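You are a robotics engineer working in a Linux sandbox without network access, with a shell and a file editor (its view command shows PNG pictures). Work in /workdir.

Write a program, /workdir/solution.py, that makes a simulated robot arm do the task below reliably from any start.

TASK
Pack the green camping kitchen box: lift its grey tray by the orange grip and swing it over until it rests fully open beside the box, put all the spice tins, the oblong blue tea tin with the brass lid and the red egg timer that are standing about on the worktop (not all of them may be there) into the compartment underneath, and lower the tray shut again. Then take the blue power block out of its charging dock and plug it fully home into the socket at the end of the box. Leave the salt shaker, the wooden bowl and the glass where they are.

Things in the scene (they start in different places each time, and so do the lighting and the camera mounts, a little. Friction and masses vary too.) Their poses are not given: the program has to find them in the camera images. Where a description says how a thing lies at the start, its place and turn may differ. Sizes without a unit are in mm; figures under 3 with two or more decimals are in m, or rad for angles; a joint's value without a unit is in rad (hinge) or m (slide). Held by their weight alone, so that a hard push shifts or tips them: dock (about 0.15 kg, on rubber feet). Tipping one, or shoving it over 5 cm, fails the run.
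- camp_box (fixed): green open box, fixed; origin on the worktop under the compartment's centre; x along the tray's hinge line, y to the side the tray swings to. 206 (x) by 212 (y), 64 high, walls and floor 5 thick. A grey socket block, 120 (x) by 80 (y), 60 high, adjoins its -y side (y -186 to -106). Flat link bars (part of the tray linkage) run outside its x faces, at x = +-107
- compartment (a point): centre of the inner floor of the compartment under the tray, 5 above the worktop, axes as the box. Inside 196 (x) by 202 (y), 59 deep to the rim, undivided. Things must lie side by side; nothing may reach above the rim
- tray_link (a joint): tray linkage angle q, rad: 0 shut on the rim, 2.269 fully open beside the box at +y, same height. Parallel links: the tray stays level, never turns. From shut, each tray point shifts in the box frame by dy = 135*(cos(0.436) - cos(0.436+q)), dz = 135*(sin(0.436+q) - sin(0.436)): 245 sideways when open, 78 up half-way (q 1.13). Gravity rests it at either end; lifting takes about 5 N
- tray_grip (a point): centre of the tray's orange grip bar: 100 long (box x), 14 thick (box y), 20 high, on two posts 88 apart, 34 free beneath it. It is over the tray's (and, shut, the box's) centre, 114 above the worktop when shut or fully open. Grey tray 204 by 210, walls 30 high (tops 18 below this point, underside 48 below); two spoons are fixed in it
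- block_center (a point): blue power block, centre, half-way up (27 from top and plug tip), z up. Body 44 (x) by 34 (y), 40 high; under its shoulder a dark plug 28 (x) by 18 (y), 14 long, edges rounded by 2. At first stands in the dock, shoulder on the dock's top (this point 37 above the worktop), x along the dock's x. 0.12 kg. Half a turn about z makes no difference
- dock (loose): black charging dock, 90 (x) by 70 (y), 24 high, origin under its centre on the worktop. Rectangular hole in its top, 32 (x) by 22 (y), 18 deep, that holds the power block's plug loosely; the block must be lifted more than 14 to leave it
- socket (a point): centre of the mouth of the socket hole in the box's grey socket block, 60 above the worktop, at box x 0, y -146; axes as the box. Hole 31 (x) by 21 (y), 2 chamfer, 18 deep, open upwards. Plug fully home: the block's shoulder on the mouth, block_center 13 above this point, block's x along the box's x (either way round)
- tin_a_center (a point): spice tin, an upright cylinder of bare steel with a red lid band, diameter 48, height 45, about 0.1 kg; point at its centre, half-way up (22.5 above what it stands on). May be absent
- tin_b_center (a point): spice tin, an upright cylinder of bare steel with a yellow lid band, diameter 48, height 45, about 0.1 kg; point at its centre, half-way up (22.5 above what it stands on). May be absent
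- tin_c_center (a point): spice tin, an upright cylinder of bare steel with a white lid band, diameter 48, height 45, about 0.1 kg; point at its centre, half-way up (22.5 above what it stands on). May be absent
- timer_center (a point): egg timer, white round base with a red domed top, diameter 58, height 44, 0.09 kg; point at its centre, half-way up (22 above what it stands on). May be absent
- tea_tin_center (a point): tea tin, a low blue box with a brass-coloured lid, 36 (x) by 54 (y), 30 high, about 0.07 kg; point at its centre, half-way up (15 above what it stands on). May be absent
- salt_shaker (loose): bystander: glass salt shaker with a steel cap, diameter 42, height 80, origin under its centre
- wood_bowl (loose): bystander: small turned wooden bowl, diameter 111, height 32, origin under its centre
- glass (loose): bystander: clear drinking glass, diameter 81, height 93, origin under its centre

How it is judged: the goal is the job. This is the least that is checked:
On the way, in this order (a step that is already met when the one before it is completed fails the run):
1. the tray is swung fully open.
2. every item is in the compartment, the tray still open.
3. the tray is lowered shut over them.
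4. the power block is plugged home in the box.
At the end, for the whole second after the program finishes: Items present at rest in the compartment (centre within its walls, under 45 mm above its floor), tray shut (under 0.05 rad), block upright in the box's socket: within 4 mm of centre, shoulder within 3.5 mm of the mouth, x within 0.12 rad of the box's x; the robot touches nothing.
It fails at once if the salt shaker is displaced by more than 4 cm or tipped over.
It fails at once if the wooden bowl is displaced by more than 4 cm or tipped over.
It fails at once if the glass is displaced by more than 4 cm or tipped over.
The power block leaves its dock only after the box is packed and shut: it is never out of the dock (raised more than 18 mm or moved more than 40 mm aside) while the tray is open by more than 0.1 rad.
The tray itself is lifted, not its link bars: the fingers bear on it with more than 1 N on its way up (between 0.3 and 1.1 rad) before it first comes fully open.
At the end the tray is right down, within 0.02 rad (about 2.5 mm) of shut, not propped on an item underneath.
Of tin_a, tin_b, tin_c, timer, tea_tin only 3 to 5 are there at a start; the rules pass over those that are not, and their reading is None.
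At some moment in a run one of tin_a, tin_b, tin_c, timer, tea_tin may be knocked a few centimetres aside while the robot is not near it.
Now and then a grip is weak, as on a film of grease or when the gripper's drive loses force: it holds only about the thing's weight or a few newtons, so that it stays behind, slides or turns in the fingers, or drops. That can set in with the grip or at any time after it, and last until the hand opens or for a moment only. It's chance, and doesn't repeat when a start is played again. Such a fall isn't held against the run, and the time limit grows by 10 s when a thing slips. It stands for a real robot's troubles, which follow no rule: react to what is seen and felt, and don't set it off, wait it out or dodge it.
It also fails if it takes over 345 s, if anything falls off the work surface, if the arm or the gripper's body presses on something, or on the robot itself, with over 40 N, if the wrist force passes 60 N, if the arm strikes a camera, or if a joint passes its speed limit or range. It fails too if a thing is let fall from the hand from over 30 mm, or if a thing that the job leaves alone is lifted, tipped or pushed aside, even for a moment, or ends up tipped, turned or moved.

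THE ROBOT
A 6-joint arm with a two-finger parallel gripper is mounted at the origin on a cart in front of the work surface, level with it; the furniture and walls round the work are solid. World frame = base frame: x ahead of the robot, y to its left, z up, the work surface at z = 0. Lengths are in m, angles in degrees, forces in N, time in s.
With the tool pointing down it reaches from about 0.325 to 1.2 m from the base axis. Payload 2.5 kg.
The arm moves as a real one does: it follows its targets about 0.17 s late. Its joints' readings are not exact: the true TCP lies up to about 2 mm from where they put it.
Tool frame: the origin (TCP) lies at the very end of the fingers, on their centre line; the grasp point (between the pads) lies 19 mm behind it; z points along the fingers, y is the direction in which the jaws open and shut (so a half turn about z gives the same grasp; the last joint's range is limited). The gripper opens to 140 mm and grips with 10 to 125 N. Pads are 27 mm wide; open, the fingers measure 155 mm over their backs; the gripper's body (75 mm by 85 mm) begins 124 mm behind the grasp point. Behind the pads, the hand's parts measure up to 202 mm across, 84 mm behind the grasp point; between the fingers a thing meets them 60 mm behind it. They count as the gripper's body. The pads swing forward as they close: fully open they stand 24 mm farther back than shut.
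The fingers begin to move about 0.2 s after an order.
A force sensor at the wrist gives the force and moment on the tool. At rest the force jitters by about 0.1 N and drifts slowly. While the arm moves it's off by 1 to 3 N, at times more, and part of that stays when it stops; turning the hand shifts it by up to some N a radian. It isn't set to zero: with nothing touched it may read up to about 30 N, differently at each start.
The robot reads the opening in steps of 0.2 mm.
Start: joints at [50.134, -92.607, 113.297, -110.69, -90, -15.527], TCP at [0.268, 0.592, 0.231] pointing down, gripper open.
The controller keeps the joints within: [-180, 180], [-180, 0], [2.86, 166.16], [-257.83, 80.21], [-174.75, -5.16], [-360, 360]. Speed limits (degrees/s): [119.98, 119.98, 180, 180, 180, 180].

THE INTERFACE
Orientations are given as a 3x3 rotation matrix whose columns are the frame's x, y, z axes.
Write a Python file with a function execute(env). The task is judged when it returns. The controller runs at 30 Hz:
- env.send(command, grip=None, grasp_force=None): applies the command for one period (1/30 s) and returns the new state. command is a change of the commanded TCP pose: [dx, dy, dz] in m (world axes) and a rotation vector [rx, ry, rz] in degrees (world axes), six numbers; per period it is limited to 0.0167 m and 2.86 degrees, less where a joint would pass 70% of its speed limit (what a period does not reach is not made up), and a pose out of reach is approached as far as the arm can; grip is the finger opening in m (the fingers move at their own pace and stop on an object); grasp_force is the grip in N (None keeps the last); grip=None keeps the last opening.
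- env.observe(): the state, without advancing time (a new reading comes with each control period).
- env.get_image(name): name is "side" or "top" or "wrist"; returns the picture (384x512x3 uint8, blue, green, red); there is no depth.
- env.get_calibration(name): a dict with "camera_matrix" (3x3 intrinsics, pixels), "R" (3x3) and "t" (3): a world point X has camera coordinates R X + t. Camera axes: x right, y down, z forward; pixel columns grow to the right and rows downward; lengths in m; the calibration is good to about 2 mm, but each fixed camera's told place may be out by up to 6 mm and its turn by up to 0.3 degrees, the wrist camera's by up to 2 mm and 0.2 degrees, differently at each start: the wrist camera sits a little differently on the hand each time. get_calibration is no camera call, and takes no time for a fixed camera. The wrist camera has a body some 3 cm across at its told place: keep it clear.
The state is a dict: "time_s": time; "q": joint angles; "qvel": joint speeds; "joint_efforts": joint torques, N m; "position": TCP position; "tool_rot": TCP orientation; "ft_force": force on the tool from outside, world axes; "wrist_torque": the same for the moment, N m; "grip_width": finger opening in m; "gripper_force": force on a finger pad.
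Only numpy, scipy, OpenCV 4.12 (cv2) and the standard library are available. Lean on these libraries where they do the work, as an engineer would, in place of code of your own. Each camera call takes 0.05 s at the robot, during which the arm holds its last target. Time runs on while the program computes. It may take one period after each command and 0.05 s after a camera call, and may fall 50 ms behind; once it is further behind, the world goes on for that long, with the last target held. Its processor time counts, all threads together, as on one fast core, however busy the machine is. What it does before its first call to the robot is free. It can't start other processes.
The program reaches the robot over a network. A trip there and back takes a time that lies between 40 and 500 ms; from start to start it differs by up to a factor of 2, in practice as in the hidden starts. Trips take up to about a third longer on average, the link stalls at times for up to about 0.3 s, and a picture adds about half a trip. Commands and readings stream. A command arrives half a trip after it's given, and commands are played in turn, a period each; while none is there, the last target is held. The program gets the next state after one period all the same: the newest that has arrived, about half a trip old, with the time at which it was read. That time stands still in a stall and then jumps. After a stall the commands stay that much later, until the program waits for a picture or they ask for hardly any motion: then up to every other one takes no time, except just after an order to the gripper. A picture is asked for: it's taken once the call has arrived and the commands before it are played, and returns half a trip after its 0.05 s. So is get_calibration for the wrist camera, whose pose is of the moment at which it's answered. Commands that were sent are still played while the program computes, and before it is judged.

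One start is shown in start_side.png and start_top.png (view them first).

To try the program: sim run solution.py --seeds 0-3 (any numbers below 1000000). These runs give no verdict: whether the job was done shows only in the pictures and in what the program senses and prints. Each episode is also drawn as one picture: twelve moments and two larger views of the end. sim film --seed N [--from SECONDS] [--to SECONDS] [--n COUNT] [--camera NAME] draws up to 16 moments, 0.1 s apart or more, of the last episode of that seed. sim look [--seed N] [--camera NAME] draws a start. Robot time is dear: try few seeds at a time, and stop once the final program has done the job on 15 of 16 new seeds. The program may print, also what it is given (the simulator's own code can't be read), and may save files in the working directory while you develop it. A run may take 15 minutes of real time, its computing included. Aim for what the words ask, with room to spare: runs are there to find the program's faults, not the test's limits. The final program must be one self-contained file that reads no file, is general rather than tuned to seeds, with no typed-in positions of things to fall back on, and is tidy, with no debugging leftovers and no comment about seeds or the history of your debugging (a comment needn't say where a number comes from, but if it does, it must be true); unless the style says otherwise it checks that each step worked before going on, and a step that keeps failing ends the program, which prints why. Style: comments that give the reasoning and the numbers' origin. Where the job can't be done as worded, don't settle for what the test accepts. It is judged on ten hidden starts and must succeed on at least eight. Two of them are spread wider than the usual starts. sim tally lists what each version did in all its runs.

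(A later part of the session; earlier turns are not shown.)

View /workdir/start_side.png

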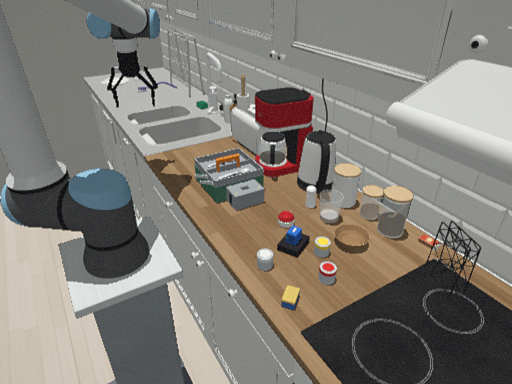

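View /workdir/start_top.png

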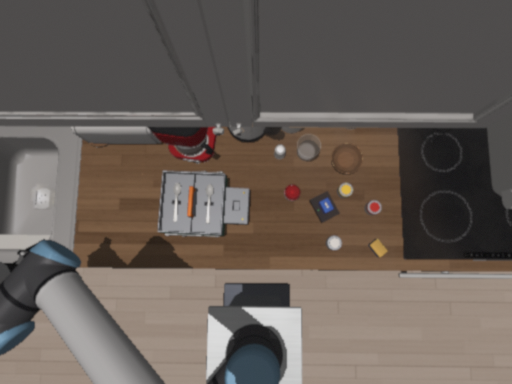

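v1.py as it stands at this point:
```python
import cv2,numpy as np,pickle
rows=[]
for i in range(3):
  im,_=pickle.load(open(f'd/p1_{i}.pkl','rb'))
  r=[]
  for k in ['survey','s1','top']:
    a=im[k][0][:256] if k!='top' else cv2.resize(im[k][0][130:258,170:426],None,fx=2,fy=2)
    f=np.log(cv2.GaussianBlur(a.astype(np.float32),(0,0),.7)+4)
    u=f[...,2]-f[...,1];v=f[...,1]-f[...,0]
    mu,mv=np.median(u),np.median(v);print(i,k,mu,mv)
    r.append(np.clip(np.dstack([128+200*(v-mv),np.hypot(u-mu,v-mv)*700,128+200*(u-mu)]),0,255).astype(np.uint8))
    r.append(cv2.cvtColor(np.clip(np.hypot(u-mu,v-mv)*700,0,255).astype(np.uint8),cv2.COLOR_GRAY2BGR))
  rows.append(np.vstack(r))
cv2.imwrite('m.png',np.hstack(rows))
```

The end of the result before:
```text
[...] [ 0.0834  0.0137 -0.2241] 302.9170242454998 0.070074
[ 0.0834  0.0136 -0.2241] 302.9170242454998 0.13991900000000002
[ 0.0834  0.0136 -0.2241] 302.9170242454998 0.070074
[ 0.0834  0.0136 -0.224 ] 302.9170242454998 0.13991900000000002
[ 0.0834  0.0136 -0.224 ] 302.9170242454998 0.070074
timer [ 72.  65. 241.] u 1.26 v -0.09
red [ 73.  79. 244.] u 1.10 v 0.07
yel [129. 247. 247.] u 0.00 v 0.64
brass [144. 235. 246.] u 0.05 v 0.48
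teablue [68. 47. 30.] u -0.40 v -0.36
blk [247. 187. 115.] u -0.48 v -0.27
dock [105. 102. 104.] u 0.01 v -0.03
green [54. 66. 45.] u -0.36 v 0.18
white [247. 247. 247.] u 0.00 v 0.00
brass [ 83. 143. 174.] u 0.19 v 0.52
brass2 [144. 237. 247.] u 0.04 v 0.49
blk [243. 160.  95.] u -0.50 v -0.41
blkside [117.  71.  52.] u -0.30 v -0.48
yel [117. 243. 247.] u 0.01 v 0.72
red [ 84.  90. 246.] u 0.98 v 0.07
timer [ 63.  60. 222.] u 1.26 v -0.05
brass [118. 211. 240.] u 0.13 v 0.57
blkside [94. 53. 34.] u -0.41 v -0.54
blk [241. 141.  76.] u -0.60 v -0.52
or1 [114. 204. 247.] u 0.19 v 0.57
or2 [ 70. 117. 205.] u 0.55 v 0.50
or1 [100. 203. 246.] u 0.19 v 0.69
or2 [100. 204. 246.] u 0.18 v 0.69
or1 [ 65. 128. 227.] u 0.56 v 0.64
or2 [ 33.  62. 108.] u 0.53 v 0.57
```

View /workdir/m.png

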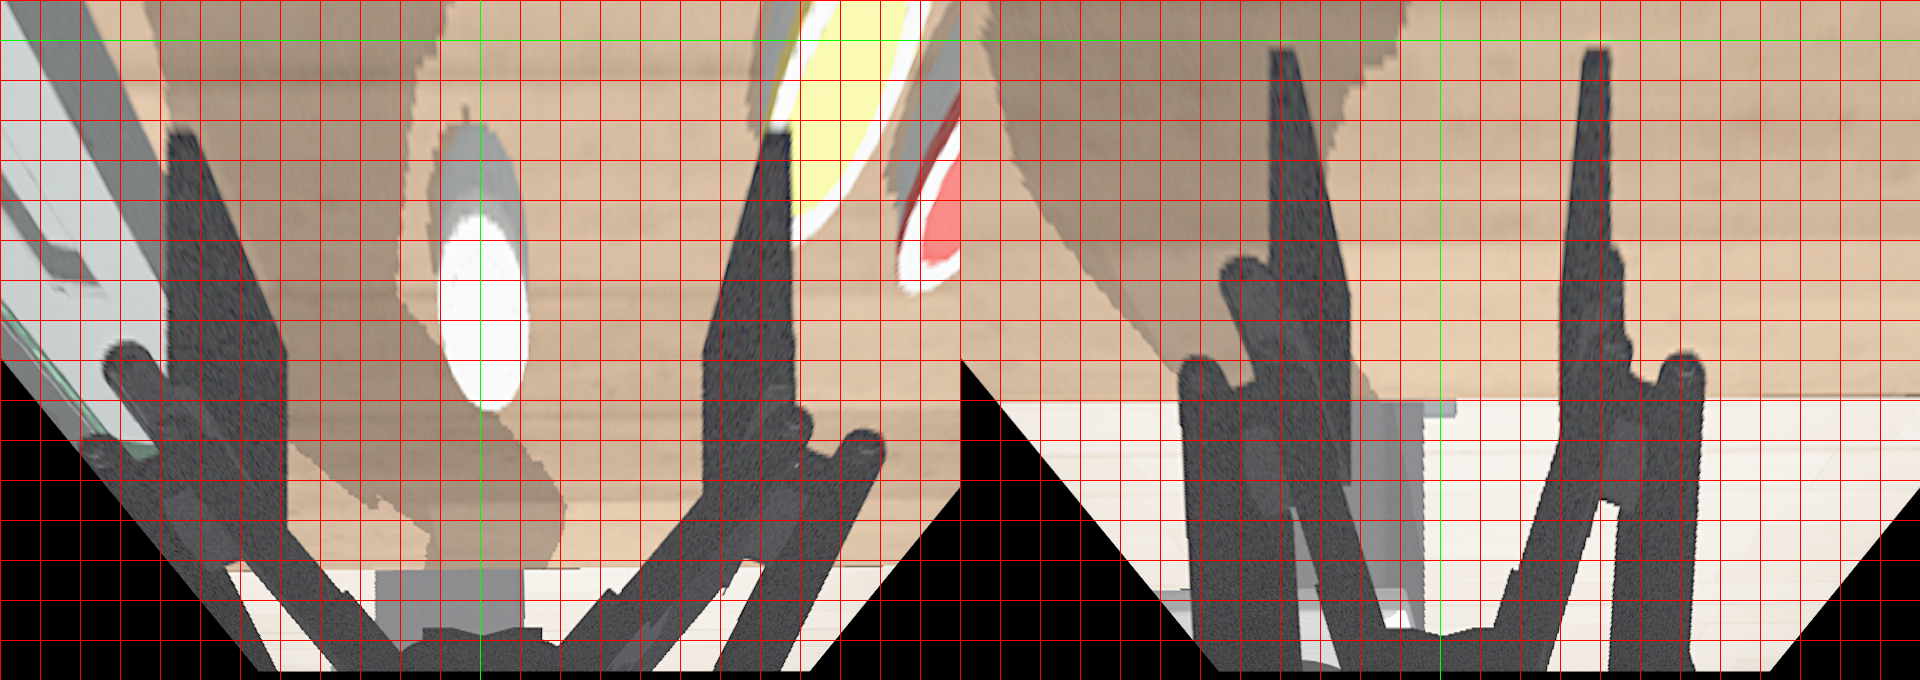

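```bash
cd /workdir; cat > a_head.py <<'E'
"""Pack the camping kitchen box, shut it and plug in the power block.

Things are found by colour against the worktop and then placed exactly by
fitting their known shapes to their outlines in the wrist camera.  Each step is
checked by sight or by feel, and is tried again from a fresh look if it failed.

Lengths are in m, angles in rad.  A pose is (x, y, z, yaw).
"""
from collections import namedtuple

import cv2
import numpy as np
from scipy import ndimage
from scipy.optimize import least_squares
from scipy.spatial.transform import Rotation

cv2.setNumThreads(1)

# ---- The box and the block, from the task's description ----------------------
FLOOR_Z, RIM_Z = 0.005, 0.064
INNER = np.array([0.098, 0.101])             # compartment, half sizes
LINK, LINK_REST, TRAY_OPEN = 0.135, 0.436, 2.269
SOCKET_Y, SOCKET_Z = -0.146, 0.060
DOCK_Z = 0.024
BLOCK_WIDTH, BLOCK_HEIGHT, PLUG_LENGTH = 0.034, 0.040, 0.014

# ---- The fixed kitchen, triangulated from the two fixed cameras --------------
WORKTOP_X = (0.285, 0.76)    # front edge to the jars along the wall
WORKTOP_Y = (-0.62, 0.62)    # a little way on to the hob, to the sink
HOB_Y = -0.505
# The wall cabinets begin at x 0.63, z 0.485 (their knobs at x 0.605) and the
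# hood at y -0.54.  The wrist's housing reaches about 0.06 from its centre, so
# with 0.02 to spare that centre may only pass these bounds while it is low.
WRIST_MAX_X, WRIST_MIN_Y, WRIST_LOW_Z = 0.53, -0.46, 0.406

# ---- The robot ---------------------------------------------------------------
PERIOD = 1 / 30
WRIST = 0.36                 # TCP to wrist centre (UR10e kinematics fit the start pose)
MIN_REACH = 0.335            # the told 0.325, with a margin
FULL_OPENING = 0.14
# With this yaw the camera is on the robot's side of the hand, away from the
# appliances, and the jaws open along the worktop.
HOME_YAW = np.pi
FAST, SLOW, CREEP = 0.30, 0.07, 0.012        # peak speeds, m/s
TURN_SPEED = 1.3             # rad/s; the controller's limit is 1.5
# The part of the wrist picture that the open fingers hide, with 10 px to spare.
FINGERS_IN_PICTURE = np.array([
    (0, 265), (45, 245), (85, 243), (118, 209), (150, 209), (150, 262), (112, 303),
    (150, 345), (312, 343), (370, 302), (329, 260), (329, 208), (362, 208),
    (398, 252), (465, 262), (511, 272), (511, 383), (0, 383)], np.int32)

# ---- How things are handled --------------------------------------------------
GRASP_Z = 0.007              # fingertips above what an item stands on
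# An item that has slid to the very fingertips hangs 0.045 below them, and must
# still clear the rim.
CARRY_Z = 0.12
# Ten times an item's weight and more, yet light enough that a thing pressed
# down slides in the pads before the wrist's limit of 60 N is near.
GRIP_FORCE, TRAY_GRIP_FORCE = 18, 25
TOUCH = 6                    # N; twice the sensor's told error while moving
TRIES = 4


class Failure(Exception):
    """A step that keeps failing; it ends the program."""


# =============================== Geometry =====================================

def place(points, pose):
    """Points given in a thing's own frame, in the world."""
    c, s = np.cos(pose[3]), np.sin(pose[3])
    return np.asarray(points) @ np.array([[c, s, 0], [-s, c, 0], [0, 0, 1]]) + pose[:3]


def local(points, pose):
    """World points in a thing's own frame."""
    return place(np.asarray(points) - pose[:3], np.array([0, 0, 0, -pose[3]]))


def cuboid(size_x, size_y, bottom, top, y=0.0):
    return np.array([(i * size_x / 2, y + j * size_y / 2, z) for z in (bottom, top)
                     for i, j in ((1, 1), (-1, 1), (-1, -1), (1, -1))])


def turned(*rings):
    """A round body from (radius, height) pairs."""
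    a = np.linspace(0, 2 * np.pi, 32, endpoint=False)
    return np.vstack([np.c_[r * np.cos(a), r * np.sin(a), np.full(32, z)] for r, z in rings])


def tipped(points):
    """The same body lying on its side, its axis along x."""
    lying = points[:, [2, 1, 0]]
    return lying - [lying[:, 0].max() / 2, 0, lying[:, 2].min()]


def tray_shift(q):
    """How far the tray is from shut, in the box's frame, at link angle q."""
    return LINK * np.array([0, np.cos(LINK_REST) - np.cos(LINK_REST + q),
                            np.sin(LINK_REST + q) - np.sin(LINK_REST)])


def near_home(yaw):
    """The grasp of this yaw (half a turn makes no difference) nearest HOME_YAW."""
    return HOME_YAW + (yaw - HOME_YAW + np.pi / 2) % np.pi - np.pi / 2


def along(polygon, count):
    """Evenly spaced points round a polygon, and the side each lies on."""
    sides = np.roll(polygon, -1, axis=0) - polygon
    lengths = np.linalg.norm(sides, axis=1)
    ends = np.cumsum(lengths)
    at = (np.arange(count) + 0.5) * ends[-1] / count
    k = np.searchsorted(ends, at)
    unit = sides[k] / lengths[k, None]
    return polygon[k] + unit * (at - ends[k] + lengths[k])[:, None], unit


def hull(points):
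    return cv2.convexHull(np.ascontiguousarray(points, np.float32))[:, 0].astype(float)


def rim_of(points):
    """A body as an obstacle: points round its footprint, at its full height."""
    outline, _ = along(hull(points[:, :2]), 120)
    return np.c_[outline, np.full(len(outline), points[:, 2].max())]


Shape = namedtuple("Shape", "name points round")
Thing = namedtuple("Thing", "shape pose score")

TIN = turned((0.024, 0), (0.024, 0.045))
TIMER = turned((0.029, 0), (0.029, 0.018), (0.025, 0.031), (0.015, 0.041), (0.003, 0.044))
# An item that was dropped may lie on any of its sides.
ITEMS = [Shape("tin", TIN, True),
         Shape("timer", TIMER, True),
         Shape("tea tin", cuboid(0.054, 0.036, 0, 0.030), False)]
FALLEN = [Shape("tin", tipped(TIN), False),
          Shape("timer", tipped(TIMER), False),
          Shape("tea tin", cuboid(0.054, 0.030, 0, 0.036), False),
          Shape("tea tin", cuboid(0.036, 0.030, 0, 0.054), False)]
ITEM_NAMES = {shape.name for shape in ITEMS}
SHAKER = Shape("shaker", turned((0.021, 0), (0.019, 0.074), (0.012, 0.080)), True)
DOCK = Shape("dock", cuboid(0.090, 0.070, 0, DOCK_Z), False)
BOWL = Shape("bowl", turned((0.0555, 0), (0.0555, 0.032)), True)
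GLASS_HEIGHT = 0.093
BLOCK = cuboid(0.044, BLOCK_WIDTH, 0, BLOCK_HEIGHT)          # origin at its shoulder
BODY = cuboid(0.224, 0.212, 0, RIM_Z)                        # with the link bars
TRAY = cuboid(0.204, 0.210, 0.066, 0.096)
BAR = cuboid(0.100, 0.014, 0.104, 0.124)
SOCKET_BLOCK = cuboid(0.120, 0.080, 0, SOCKET_Z, y=SOCKET_Y)

E
cat > b_vision.py <<'E'

# ================================ Vision ======================================

class View:
    """One picture with its calibration, sorted into colours.

    Colours are told by the logarithms of red/green and green/blue, which a
    shadow hardly changes.  The thresholds lie between values read from the
    cameras' pictures: grey (0, 0), wood (0.25, 0.27), brass, yellow and orange
    (0..0.55, 0.5..0.7), blue (-0.5, -0.4), the box's green (-0.36, 0.18).
    """

    def __init__(self, image, calibration, wrist=True):
        self.K, self.R, self.t = (np.asarray(calibration[k], float)
                                  for k in ("camera_matrix", "R", "t"))
        self.eye = -self.R.T @ self.t
        self.bgr = cv2.GaussianBlur(image.astype(np.float32), (0, 0), 0.7)
        log = np.log(self.bgr + 4)
        self.red_green = log[..., 2] - log[..., 1]
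        self.green_blue = log[..., 1] - log[..., 0]
        self.warm = self.green_blue > 0.42
        self.blue = (self.green_blue < -0.15) & (self.red_green < -0.15)
        self.green = (self.red_green < -0.15) & (self.green_blue > 0.03)
        hidden = np.zeros(image.shape[:2], np.uint8)
        if wrist:
            cv2.fillPoly(hidden, [FINGERS_IN_PICTURE], 1)
        self.clear = hidden == 0

        rows, columns = np.indices(hidden.shape)
        x, y, _ = np.moveaxis(self.on_plane(np.dstack([columns, rows]), 0), -1, 0)
        self.worktop = ((x > WORKTOP_X[0]) & (x < WORKTOP_X[1])
                        & (y > WORKTOP_Y[0]) & (y < WORKTOP_Y[1]))
        self.hob = y < HOB_Y
        # The wood's own colour in this light, from the pixels that are roughly brown.
        wood = (self.worktop & self.clear
                & (np.hypot(self.red_green - 0.25, self.green_blue - 0.27) < 0.15))
        if not wood.any():
            raise Failure("the camera sees no worktop")
        self.redder = self.red_green - np.median(self.red_green[wood])
        yellower = self.green_blue - np.median(self.green_blue[wood])
        # The grain strays by up to 0.06, and brass, the nearest colour, by 0.24.
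        other = np.hypot(self.redder, yellower) > 0.15
        dark = self.bgr.max(axis=2) < 0.5 * np.median(self.bgr[..., 2][wood])
        self.not_wood = solid(other & ~(self.hob & dark))

    def project(self, points):
        p = (np.asarray(points) @ self.R.T + self.t) @ self.K.T
        return p[..., :2] / p[..., 2:]

    def on_plane(self, pixels, z):
        """Where the pixels' rays meet the level z."""
        back = np.linalg.inv(self.K).T @ self.R
        rays = np.asarray(pixels, float) @ back[:2] + back[2]
        return self.eye + rays * ((z - self.eye[2]) / rays[..., 2:])

    def points(self, mask, z):
        return self.on_plane(np.argwhere(mask)[:, ::-1], z)

    def cover(self, points, grow=0):
        """The pixels that a convex body covers, and `grow` more all round."""
        mask = np.zeros(self.clear.shape, np.uint8)
        outline = np.round(hull(self.project(points))).astype(np.int32)
        cv2.fillConvexPoly(mask, outline, 1)
        if grow:
            cv2.polylines(mask, [outline], True, 1, 2 * grow)
        return mask > 0

    def shows(self, points, region):
        """Whether all the points appear inside the region of the picture."""
        return bool(sample(region, self.project(points)).min() > 0.5)


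def solid(mask):
    """Close the thin seams where two colours blend into the background's."""
    return cv2.morphologyEx(mask.astype(np.uint8), cv2.MORPH_CLOSE, np.ones((3, 3))) > 0


def soft(mask):
    return cv2.GaussianBlur(mask.astype(np.float32), (0, 0), 0.8)


def sample(image, pixels):
    at = np.atleast_2d(pixels[..., 0]), np.atleast_2d(pixels[..., 1])
    values = cv2.remap(image.astype(np.float32, copy=False),
                       *(a.astype(np.float32) for a in at), cv2.INTER_LINEAR)
    return values.reshape(pixels.shape[:-1])


def patches(mask, least):
    """The connected patches of a mask with at least so many pixels."""
    count, labels, stats, _ = cv2.connectedComponentsWithStats(mask.astype(np.uint8))
    return [labels == i for i in range(1, count) if stats[i, cv2.CC_STAT_AREA] >= least]


def rectangle(points):
    """Centre, long side, short side and the long side's direction."""
    centre, (a, b), angle = cv2.minAreaRect((points[:, :2] * 1000).astype(np.float32))
    yaw = np.radians(angle if a >= b else angle + 90)
    return np.array(centre) / 1000, max(a, b) / 1000, min(a, b) / 1000, yaw


def fit(view, field, visible, bodies, pose, free=(0, 1, 3), reaches=(9, 4, 3), step=0.25):
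    """Move convex bodies until their outlines lie where `field` falls outwards.

    `free` are the pose's entries that may change, `reaches` how far (px) each
    round searches across the outline, and `step` the least fall over 1 px that
    is an edge.  Stretches without an edge, as where two things touch, are left
    out.  Returns the pose, and the share of the visible outline that agrees.
    """
    pose, free = np.array(pose, float), list(free)
    visible = visible.astype(np.float32, copy=False)
    for reach in reaches:
        offsets = np.arange(-reach - 0.5, reach + 1, 0.5)
        found, seen, total = [], 0, 0
        for body in bodies:
            outline, tangents = along(hull(view.project(place(body, pose))), 72)
            normals = tangents[:, ::-1] * [1, -1]
            lines = outline[:, None] + offsets[:, None] * normals[:, None]
            values = sample(field, lines)
            shown = sample(visible, lines) > 0.99
            fall = (values[:, :-2] - values[:, 2:]) * (shown[:, :-2] & shown[:, 2:])
            # Of two like edges the nearer is taken; its centre gives the sub-pixel place.
            peak = np.argmax(fall * (1 - 0.3 * np.abs(offsets[1:-1]) / reach), axis=1)
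            weight = np.maximum(fall, 0) ** 2 * (np.abs(np.arange(fall.shape[1]) - peak[:, None]) <= 3)
            shift = weight @ offsets[1:-1] / (weight.sum(axis=1) + 1e-9)
            edge = fall.max(axis=1) > step
            found.append((body, normals[edge], (np.sum(outline * normals, axis=1) + shift)[edge]))
            seen += np.sum(edge | shown[:, len(offsets) // 2])
            total += len(outline)
        if sum(len(normals) for _, normals, _ in found) < 16:
            return pose, 0.0

        def misfit(values):
            pose[free] = values
            return np.concatenate([(view.project(place(body, pose)) @ normals.T).max(axis=0) - extent
                                   for body, normals, extent in found])

        result = least_squares(misfit, pose[free], loss="soft_l1", f_scale=reach / 6,
                               x_scale=np.array([1, 1, 3, 30])[free] / 1000, ftol=1e-3, max_nfev=10)
        errors = misfit(result.x)
    # A thing that is mostly hidden is not believed, however well the rest agrees.
    return pose, np.sum(np.exp(-0.5 * (errors / 1.2) ** 2)) / max(seen, 0.65 * total)


def find_things(view, mask, visible, level, shapes):
    """Explain the mask by shapes standing at z = level.

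    Returns the things, and the pixels left unexplained.  Each thick spot of the
    mask is tried with the shapes that suit its colour, and the best is kept.
    """
    field, shown = soft(mask), visible.astype(np.float32)
    rest, untried = mask & visible, mask & visible
    middle = level + 0.022
    pixel = (view.eye[2] - middle) / view.K[0, 0]
    things = []
    for _ in range(14):
        depth = cv2.distanceTransform(np.pad(rest, 1).astype(np.uint8), cv2.DIST_L2, 5)[1:-1, 1:-1]
        depth *= untried * pixel
        row, column = np.unravel_index(np.argmax(depth), depth.shape)
        radius = depth[row, column]
        if radius < 0.011:       # the thinnest item is 0.030 across
            break
        spot = cv2.circle(np.zeros(mask.shape, np.uint8), (int(column), int(row)),
                          int((radius + 0.014) / pixel), 1, -1) > 0
        centre, _, _, yaw = rectangle(view.points(spot & rest, middle))
        coloured = np.mean((view.warm | view.blue)[spot & rest]) > 0.25
        best = Thing(None, None, 0.45)
        for shape in shapes:
            narrowest = np.ptp(shape.points, axis=0)[:2].min()
            if (not 0.3 * narrowest < radius < 0.5 * narrowest + 0.016
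                    or (shape.name == "tea tin" and not coloured)
                    or (shape is SHAKER and coloured)):
                continue
            fallen = any(shape is other for other in FALLEN)
            for turn in [0] if shape.round else [0, np.pi / 2, np.pi / 4, -np.pi / 4]:
                if best.score > 0.75 and (fallen or turn):
                    break
                pose, score = fit(view, field, shown, [shape.points], [*centre, level, yaw + turn],
                                  (0, 1) if shape.round else (0, 1, 3))
                if score > best.score and np.mean(rest[view.cover(place(shape.points, pose))]) > 0.6:
                    best = Thing(shape, pose, score)
        if best.shape is None:
            untried &= ~spot
            continue
        things.append(best)
        rest &= ~view.cover(place(best.shape.points, best.pose), grow=2)
        if best.shape is DOCK:
            rest &= ~view.cover(place(BLOCK + [0, 0, DOCK_Z], best.pose), grow=3)
    return things, cv2.morphologyEx(rest.astype(np.uint8), cv2.MORPH_OPEN, np.ones((5, 5))) > 0


def find_bowl(view):
    """The bowl is wood on wood, but redder by about 0.07: match a disc to that."""
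    cell = 0.004
    x, y = np.meshgrid(np.arange(*WORKTOP_X, cell), np.arange(*WORKTOP_Y, cell), indexing="ij")
    ground = np.dstack([x, y, np.full(x.shape, 0.025)])
    wood = view.clear & ~view.hob & (cv2.dilate(view.not_wood.astype(np.uint8), np.ones((7, 7))) == 0)
    known = sample(wood, view.project(ground))
    redder = sample(view.redder, view.project(ground)) * known
    distance = np.hypot(*np.mgrid[-18:19, -18:19]) * cell

    def mean(window):
        kernel = window.astype(np.float32) / window.sum()
        total, share = (ndimage.convolve(a, kernel, mode="constant") for a in (redder, known))
        return total / np.maximum(share, 0.6)

    contrast = mean(distance < 0.055) - mean((distance > 0.055) & (distance < 0.072))
    best = np.unravel_index(np.argmax(contrast), contrast.shape)
    return Thing(BOWL, np.array([x[best], y[best], 0, 0]), contrast[best])


def find_bar(view):
    """A rough pose under the tray's grip: the warm patch that has the bar's size."""
    best, least = None, 0.035
    for patch in patches(view.warm & view.clear & view.worktop, 30):
        centre, length, width, yaw = rectangle(view.points(patch, 0.118))
        error = abs(length - 0.100) + 0.5 * abs(width - 0.014)
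        if error < least:
            # The box's x points away from the robot, as its socket is on the right.
            best, least = np.array([*centre, 0, near_home(yaw) - HOME_YAW]), error
    return best

E
cat a_head.py b_vision.py > solution.py
cat > t1.py <<'E'
from solution import *
import pickle,time
np.set_printoptions(precision=4,suppress=True,linewidth=150)
import solution
solution.FINGERS_IN_PICTURE
cols=[]
for i in range(3):
  im,_=pickle.load(open(f'd/p1_{i}.pkl','rb'));r=[]
  print('top bar',find_bar(View(*im['top'][:2],wrist=False)))
  v=View(*im['box'][:2]);b=find_bar(v);print(b)
  box,sc=fit(v,soft(v.not_wood),v.clear,[TRAY,SOCKET_BLOCK],b);print(box,sc)
  v=View(*im['socket'][:2]);print(fit(v,v.bgr[...,0]-v.bgr[...,2],v.clear,[SOCKET_BLOCK],box,reaches=(4,3,2),step=8))
  for k in ['survey','s1','s2']:
    t=time.process_time();v=View(*im[k][:2]);t1=time.process_time()
    vis=v.clear&v.worktop
    for B in (BODY,TRAY,SOCKET_BLOCK):vis&=~v.cover(place(B,box),3)
    th,rest=find_things(v,v.not_wood,vis,0,ITEMS+[SHAKER,DOCK]+FALLEN);t2=time.process_time()
    if k=='survey':th.append(find_bowl(v))
    print(k,'t',t1-t,t2-t1,time.process_time()-t2)
    a=im[k][0].copy();a[rest]=(255,0,255);a[~vis]//=2
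    for x in th:
      print('  ',x.shape.name,x.shape.round,x.pose,round(x.score,2));cv2.polylines(a,[hull(v.project(place(x.shape.points,x.pose))).round().astype(np.int32)],True,(0,255,0))
    r.append(a)
  cols.append(np.vstack(r))
cv2.imwrite('m.png',np.hstack(cols))
E
python3 t1.py
```

View /workdir/m.png

```text
top bar [ 0.4556  0.2243  0.     -0.0963]
[ 0.4568  0.223   0.     -0.0832]
[ 0.4567  0.2226  0.     -0.0755] 0.6751718066397118
(array([ 0.4648,  0.2223,  0.    , -0.1324]), np.float64(0.5338756463038796))
survey t 0.14180388599999993 0.39746066700000027 0.08922038399999987
   dock False [ 0.5572 -0.1283  0.      2.7836] 0.97
   timer True [ 0.5434 -0.3485  0.      1.5719] 0.92
   timer False [ 0.6603 -0.1979  0.      2.6805] 0.6
   tin True [ 0.412  -0.1155  0.      2.332 ] 0.95
   tin True [ 0.4532 -0.2625  0.      0.0009] 0.98
   tin True [ 0.4438 -0.3379  0.      1.2587] 0.98
   timer False [ 0.4802 -0.4055  0.      1.6957] 0.59
   shaker True [ 0.6398 -0.0586  0.      1.0064] 0.72
   bowl True [ 0.677 -0.368  0.     0.   ] 0.04
s1 t 0.17462102300000026 0.5214549569999996 1.0534000000284038e-05
   dock False [ 0.5566 -0.1294  0.      2.7905] 0.99
   timer True [ 0.5424 -0.349   0.      1.5718] 0.91
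   tea tin False [ 0.4809 -0.417   0.      0.1276] 0.79
   timer False [ 0.6647 -0.1887  0.      1.9471] 0.62
   tin True [ 0.4436 -0.3379  0.      1.1547] 0.97
   tin True [ 0.4114 -0.1158  0.      3.1402] 0.96
   shaker True [ 0.6414 -0.0572  0.      0.8101] 0.56
s2 t 0.03963689299999995 0.5161032419999998 6.953999999836924e-06
   dock False [ 0.5557 -0.1283  0.      2.7944] 0.81
   timer True [ 0.5412 -0.348   0.      0.7813] 0.93
   timer False [ 0.659  -0.2066  0.      2.8954] 0.5
   tin True [ 0.452  -0.2628  0.      2.6933] 0.97
   tin True [ 0.4424 -0.3384  0.      0.0008] 0.97
   timer False [ 0.4818 -0.4078  0.      1.6813] 0.56
top bar [ 0.4545  0.2123  0.     -0.1198]
[ 0.4637  0.2146  0.     -0.1205]
[ 0.4632  0.2142  0.     -0.1126] 0.683334703903368
(array([ 0.4636,  0.2137,  0.    , -0.1128]), np.float64(0.6310725054243136))
survey t 0.03282133200000015 0.25335609899999945 0.08913609599999983
   dock False [ 0.4925 -0.1108  0.      2.5685] 0.95
   tin True [ 0.5878 -0.2253  0.      0.0011] 0.97
   tin True [ 0.3423 -0.3154  0.      0.7895] 0.97
   tea tin False [ 0.4188 -0.4523  0.      3.0786] 0.95
   shaker True [ 0.677  -0.1119  0.      1.572 ] 0.75
   bowl True [ 0.657 -0.356  0.     0.   ] 0.05
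s1 t 0.04448328299999993 0.2308700469999998 1.032299999970121e-05
   dock False [ 0.4921 -0.1105  0.      2.5644] 0.96
   tin True [ 0.5875 -0.2242  0.      1.5718] 0.97
   tea tin False [ 0.4186 -0.4522  0.      3.0815] 0.88
   shaker True [ 0.6767 -0.1116  0.      1.572 ] 0.63
s2 t 0.03442340399999999 0.11038366899999996 9.885000000764421e-06
   dock False [ 0.4912 -0.1097  0.      2.5733] 0.71
   tin True [ 0.5864 -0.2256  0.      1.461 ] 0.97
   tin True [ 0.3417 -0.3155  0.      3.1394] 0.94
top bar [ 0.4982  0.1529  0.     -0.0643]
[ 0.4971  0.1504  0.     -0.0572]
[ 0.4968  0.1501  0.     -0.0608] 0.6809447489936263
(array([ 0.496 ,  0.1497,  0.    , -0.0582]), np.float64(0.6247997410367757))
survey t 0.03500705000000082 0.25896425999999995 0.0926773789999995
   dock False [ 0.4554 -0.2125  0.      2.7579] 0.99
   timer True [ 0.5718 -0.381   0.      2.0286] 0.9
   tin True [ 0.4678 -0.4615  0.      2.0946] 0.98
   tin True [ 0.4747 -0.3251  0.      0.8046] 0.98
   tin True [ 0.4182 -0.3797  0.      0.8197] 0.97
   shaker True [ 0.6331 -0.0794  0.      0.9984] 0.72
   tea tin False [ 0.4658 -0.1037  0.      0.7858] 0.97
   bowl True [ 0.701 -0.372  0.     0.   ] 0.03
s1 t 0.03558389099999992 0.2826376269999997 9.556000000188192e-06
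   timer True [ 0.5701 -0.3811  0.      1.5718] 0.85
   dock False [ 0.4544 -0.2122  0.      2.7491] 0.97
   tin True [ 0.4741 -0.3247  0.      0.929 ] 0.92
   shaker True [ 0.6318 -0.0796  0.      0.8155] 0.58
   tin True [ 0.4177 -0.379   0.      1.1191] 0.87
   tea tin False [ 0.4651 -0.103   0.      0.7814] 0.91
s2 t 0.03511551500000021 0.6179244539999988 9.734000000705123e-06
   timer True [ 0.5691 -0.3801  0.      1.5718] 0.88
   dock False [ 0.4589 -0.2148  0.      2.7579] 0.56
   tin True [ 0.4731 -0.3251  0.      0.0009] 0.98
   tea tin False [ 0.4635 -0.1031  0.      0.796 ] 0.84
   tin True [ 0.4167 -0.3797  0.      0.3384] 0.97
   tin True [ 0.466  -0.4613  0.      1.3565] 0.98
```

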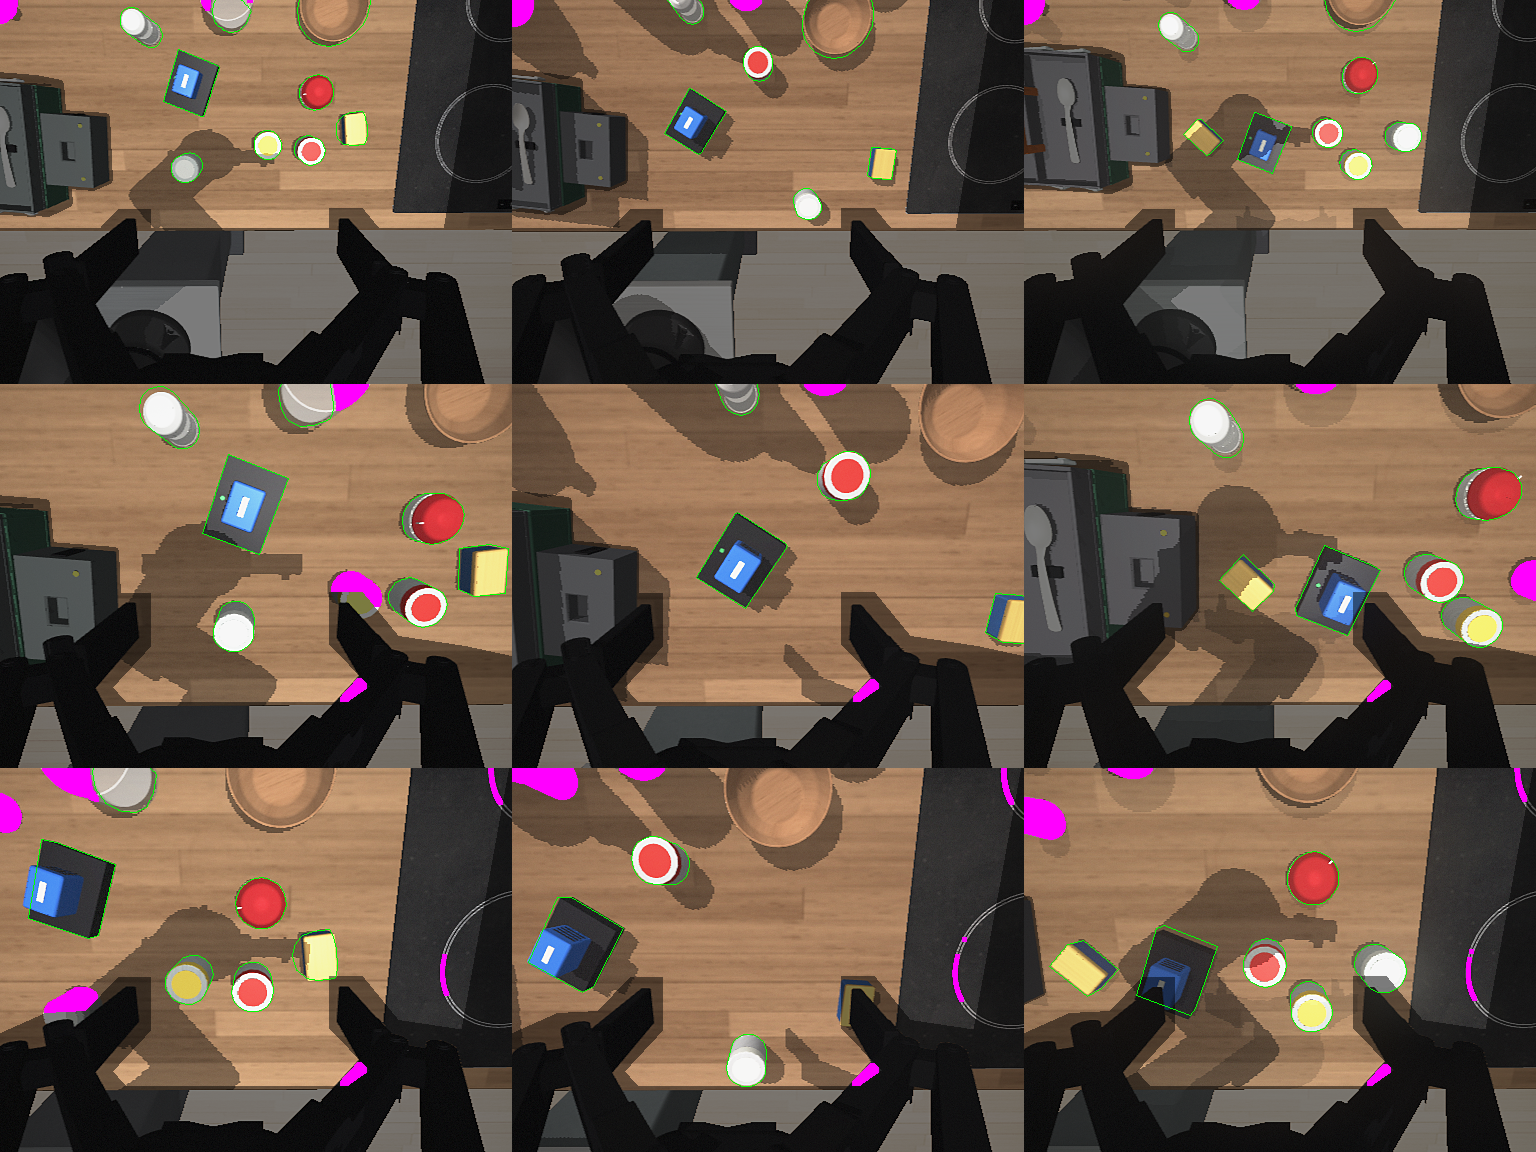

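```bash
cd /workdir; cat > t2.py <<'E'
from solution import *
import pickle,itertools
D=[pickle.load(open(f'd/p1_{i}.pkl','rb'))[0] for i in range(3)]
V=[(View(*D[i][k][:2]),p) for i,p in [(0,(.64,-.058)),(2,(.633,-.079))] for k in ['survey','s1']]
res=[]
for r0,r1,z1 in itertools.product([.018,.0195,.021],[.015,.0165,.018],[.076,.080]):
  sh=turned((r0,0),(r0,.01),(r0-.001,.05),(r1,z1),(.008,.08))
  res.append((np.mean([fit(v,soft(v.not_wood),v.clear,[sh],[*p,0,0],(0,1))[1] for v,p in V]),r0,r1,z1))
print(sorted(res)[-5:])
a=np.hstack([D[0]['s1'][0][:90,130:370],D[0]['s2'][0][:90,:240]])
b=np.hstack([D[0]['side'][0][170:260,250:490],D[2]['side'][0][170:260,250:490]])
cv2.imwrite('m.png',cv2.resize(np.vstack([a,b]),None,fx=4,fy=4,interpolation=cv2.INTER_CUBIC))
E
python3 t2.py
```

View /workdir/m.png

```text
[(np.float64(0.8114478031784411), 0.018, 0.018, 0.08), (np.float64(0.8179312913916692), 0.0195, 0.015, 0.08), (np.float64(0.8388773855372713), 0.0195, 0.018, 0.076), (np.float64(0.8638436744073643), 0.0195, 0.0165, 0.076), (np.float64(0.8695976922910458), 0.018, 0.018, 0.076)]
```

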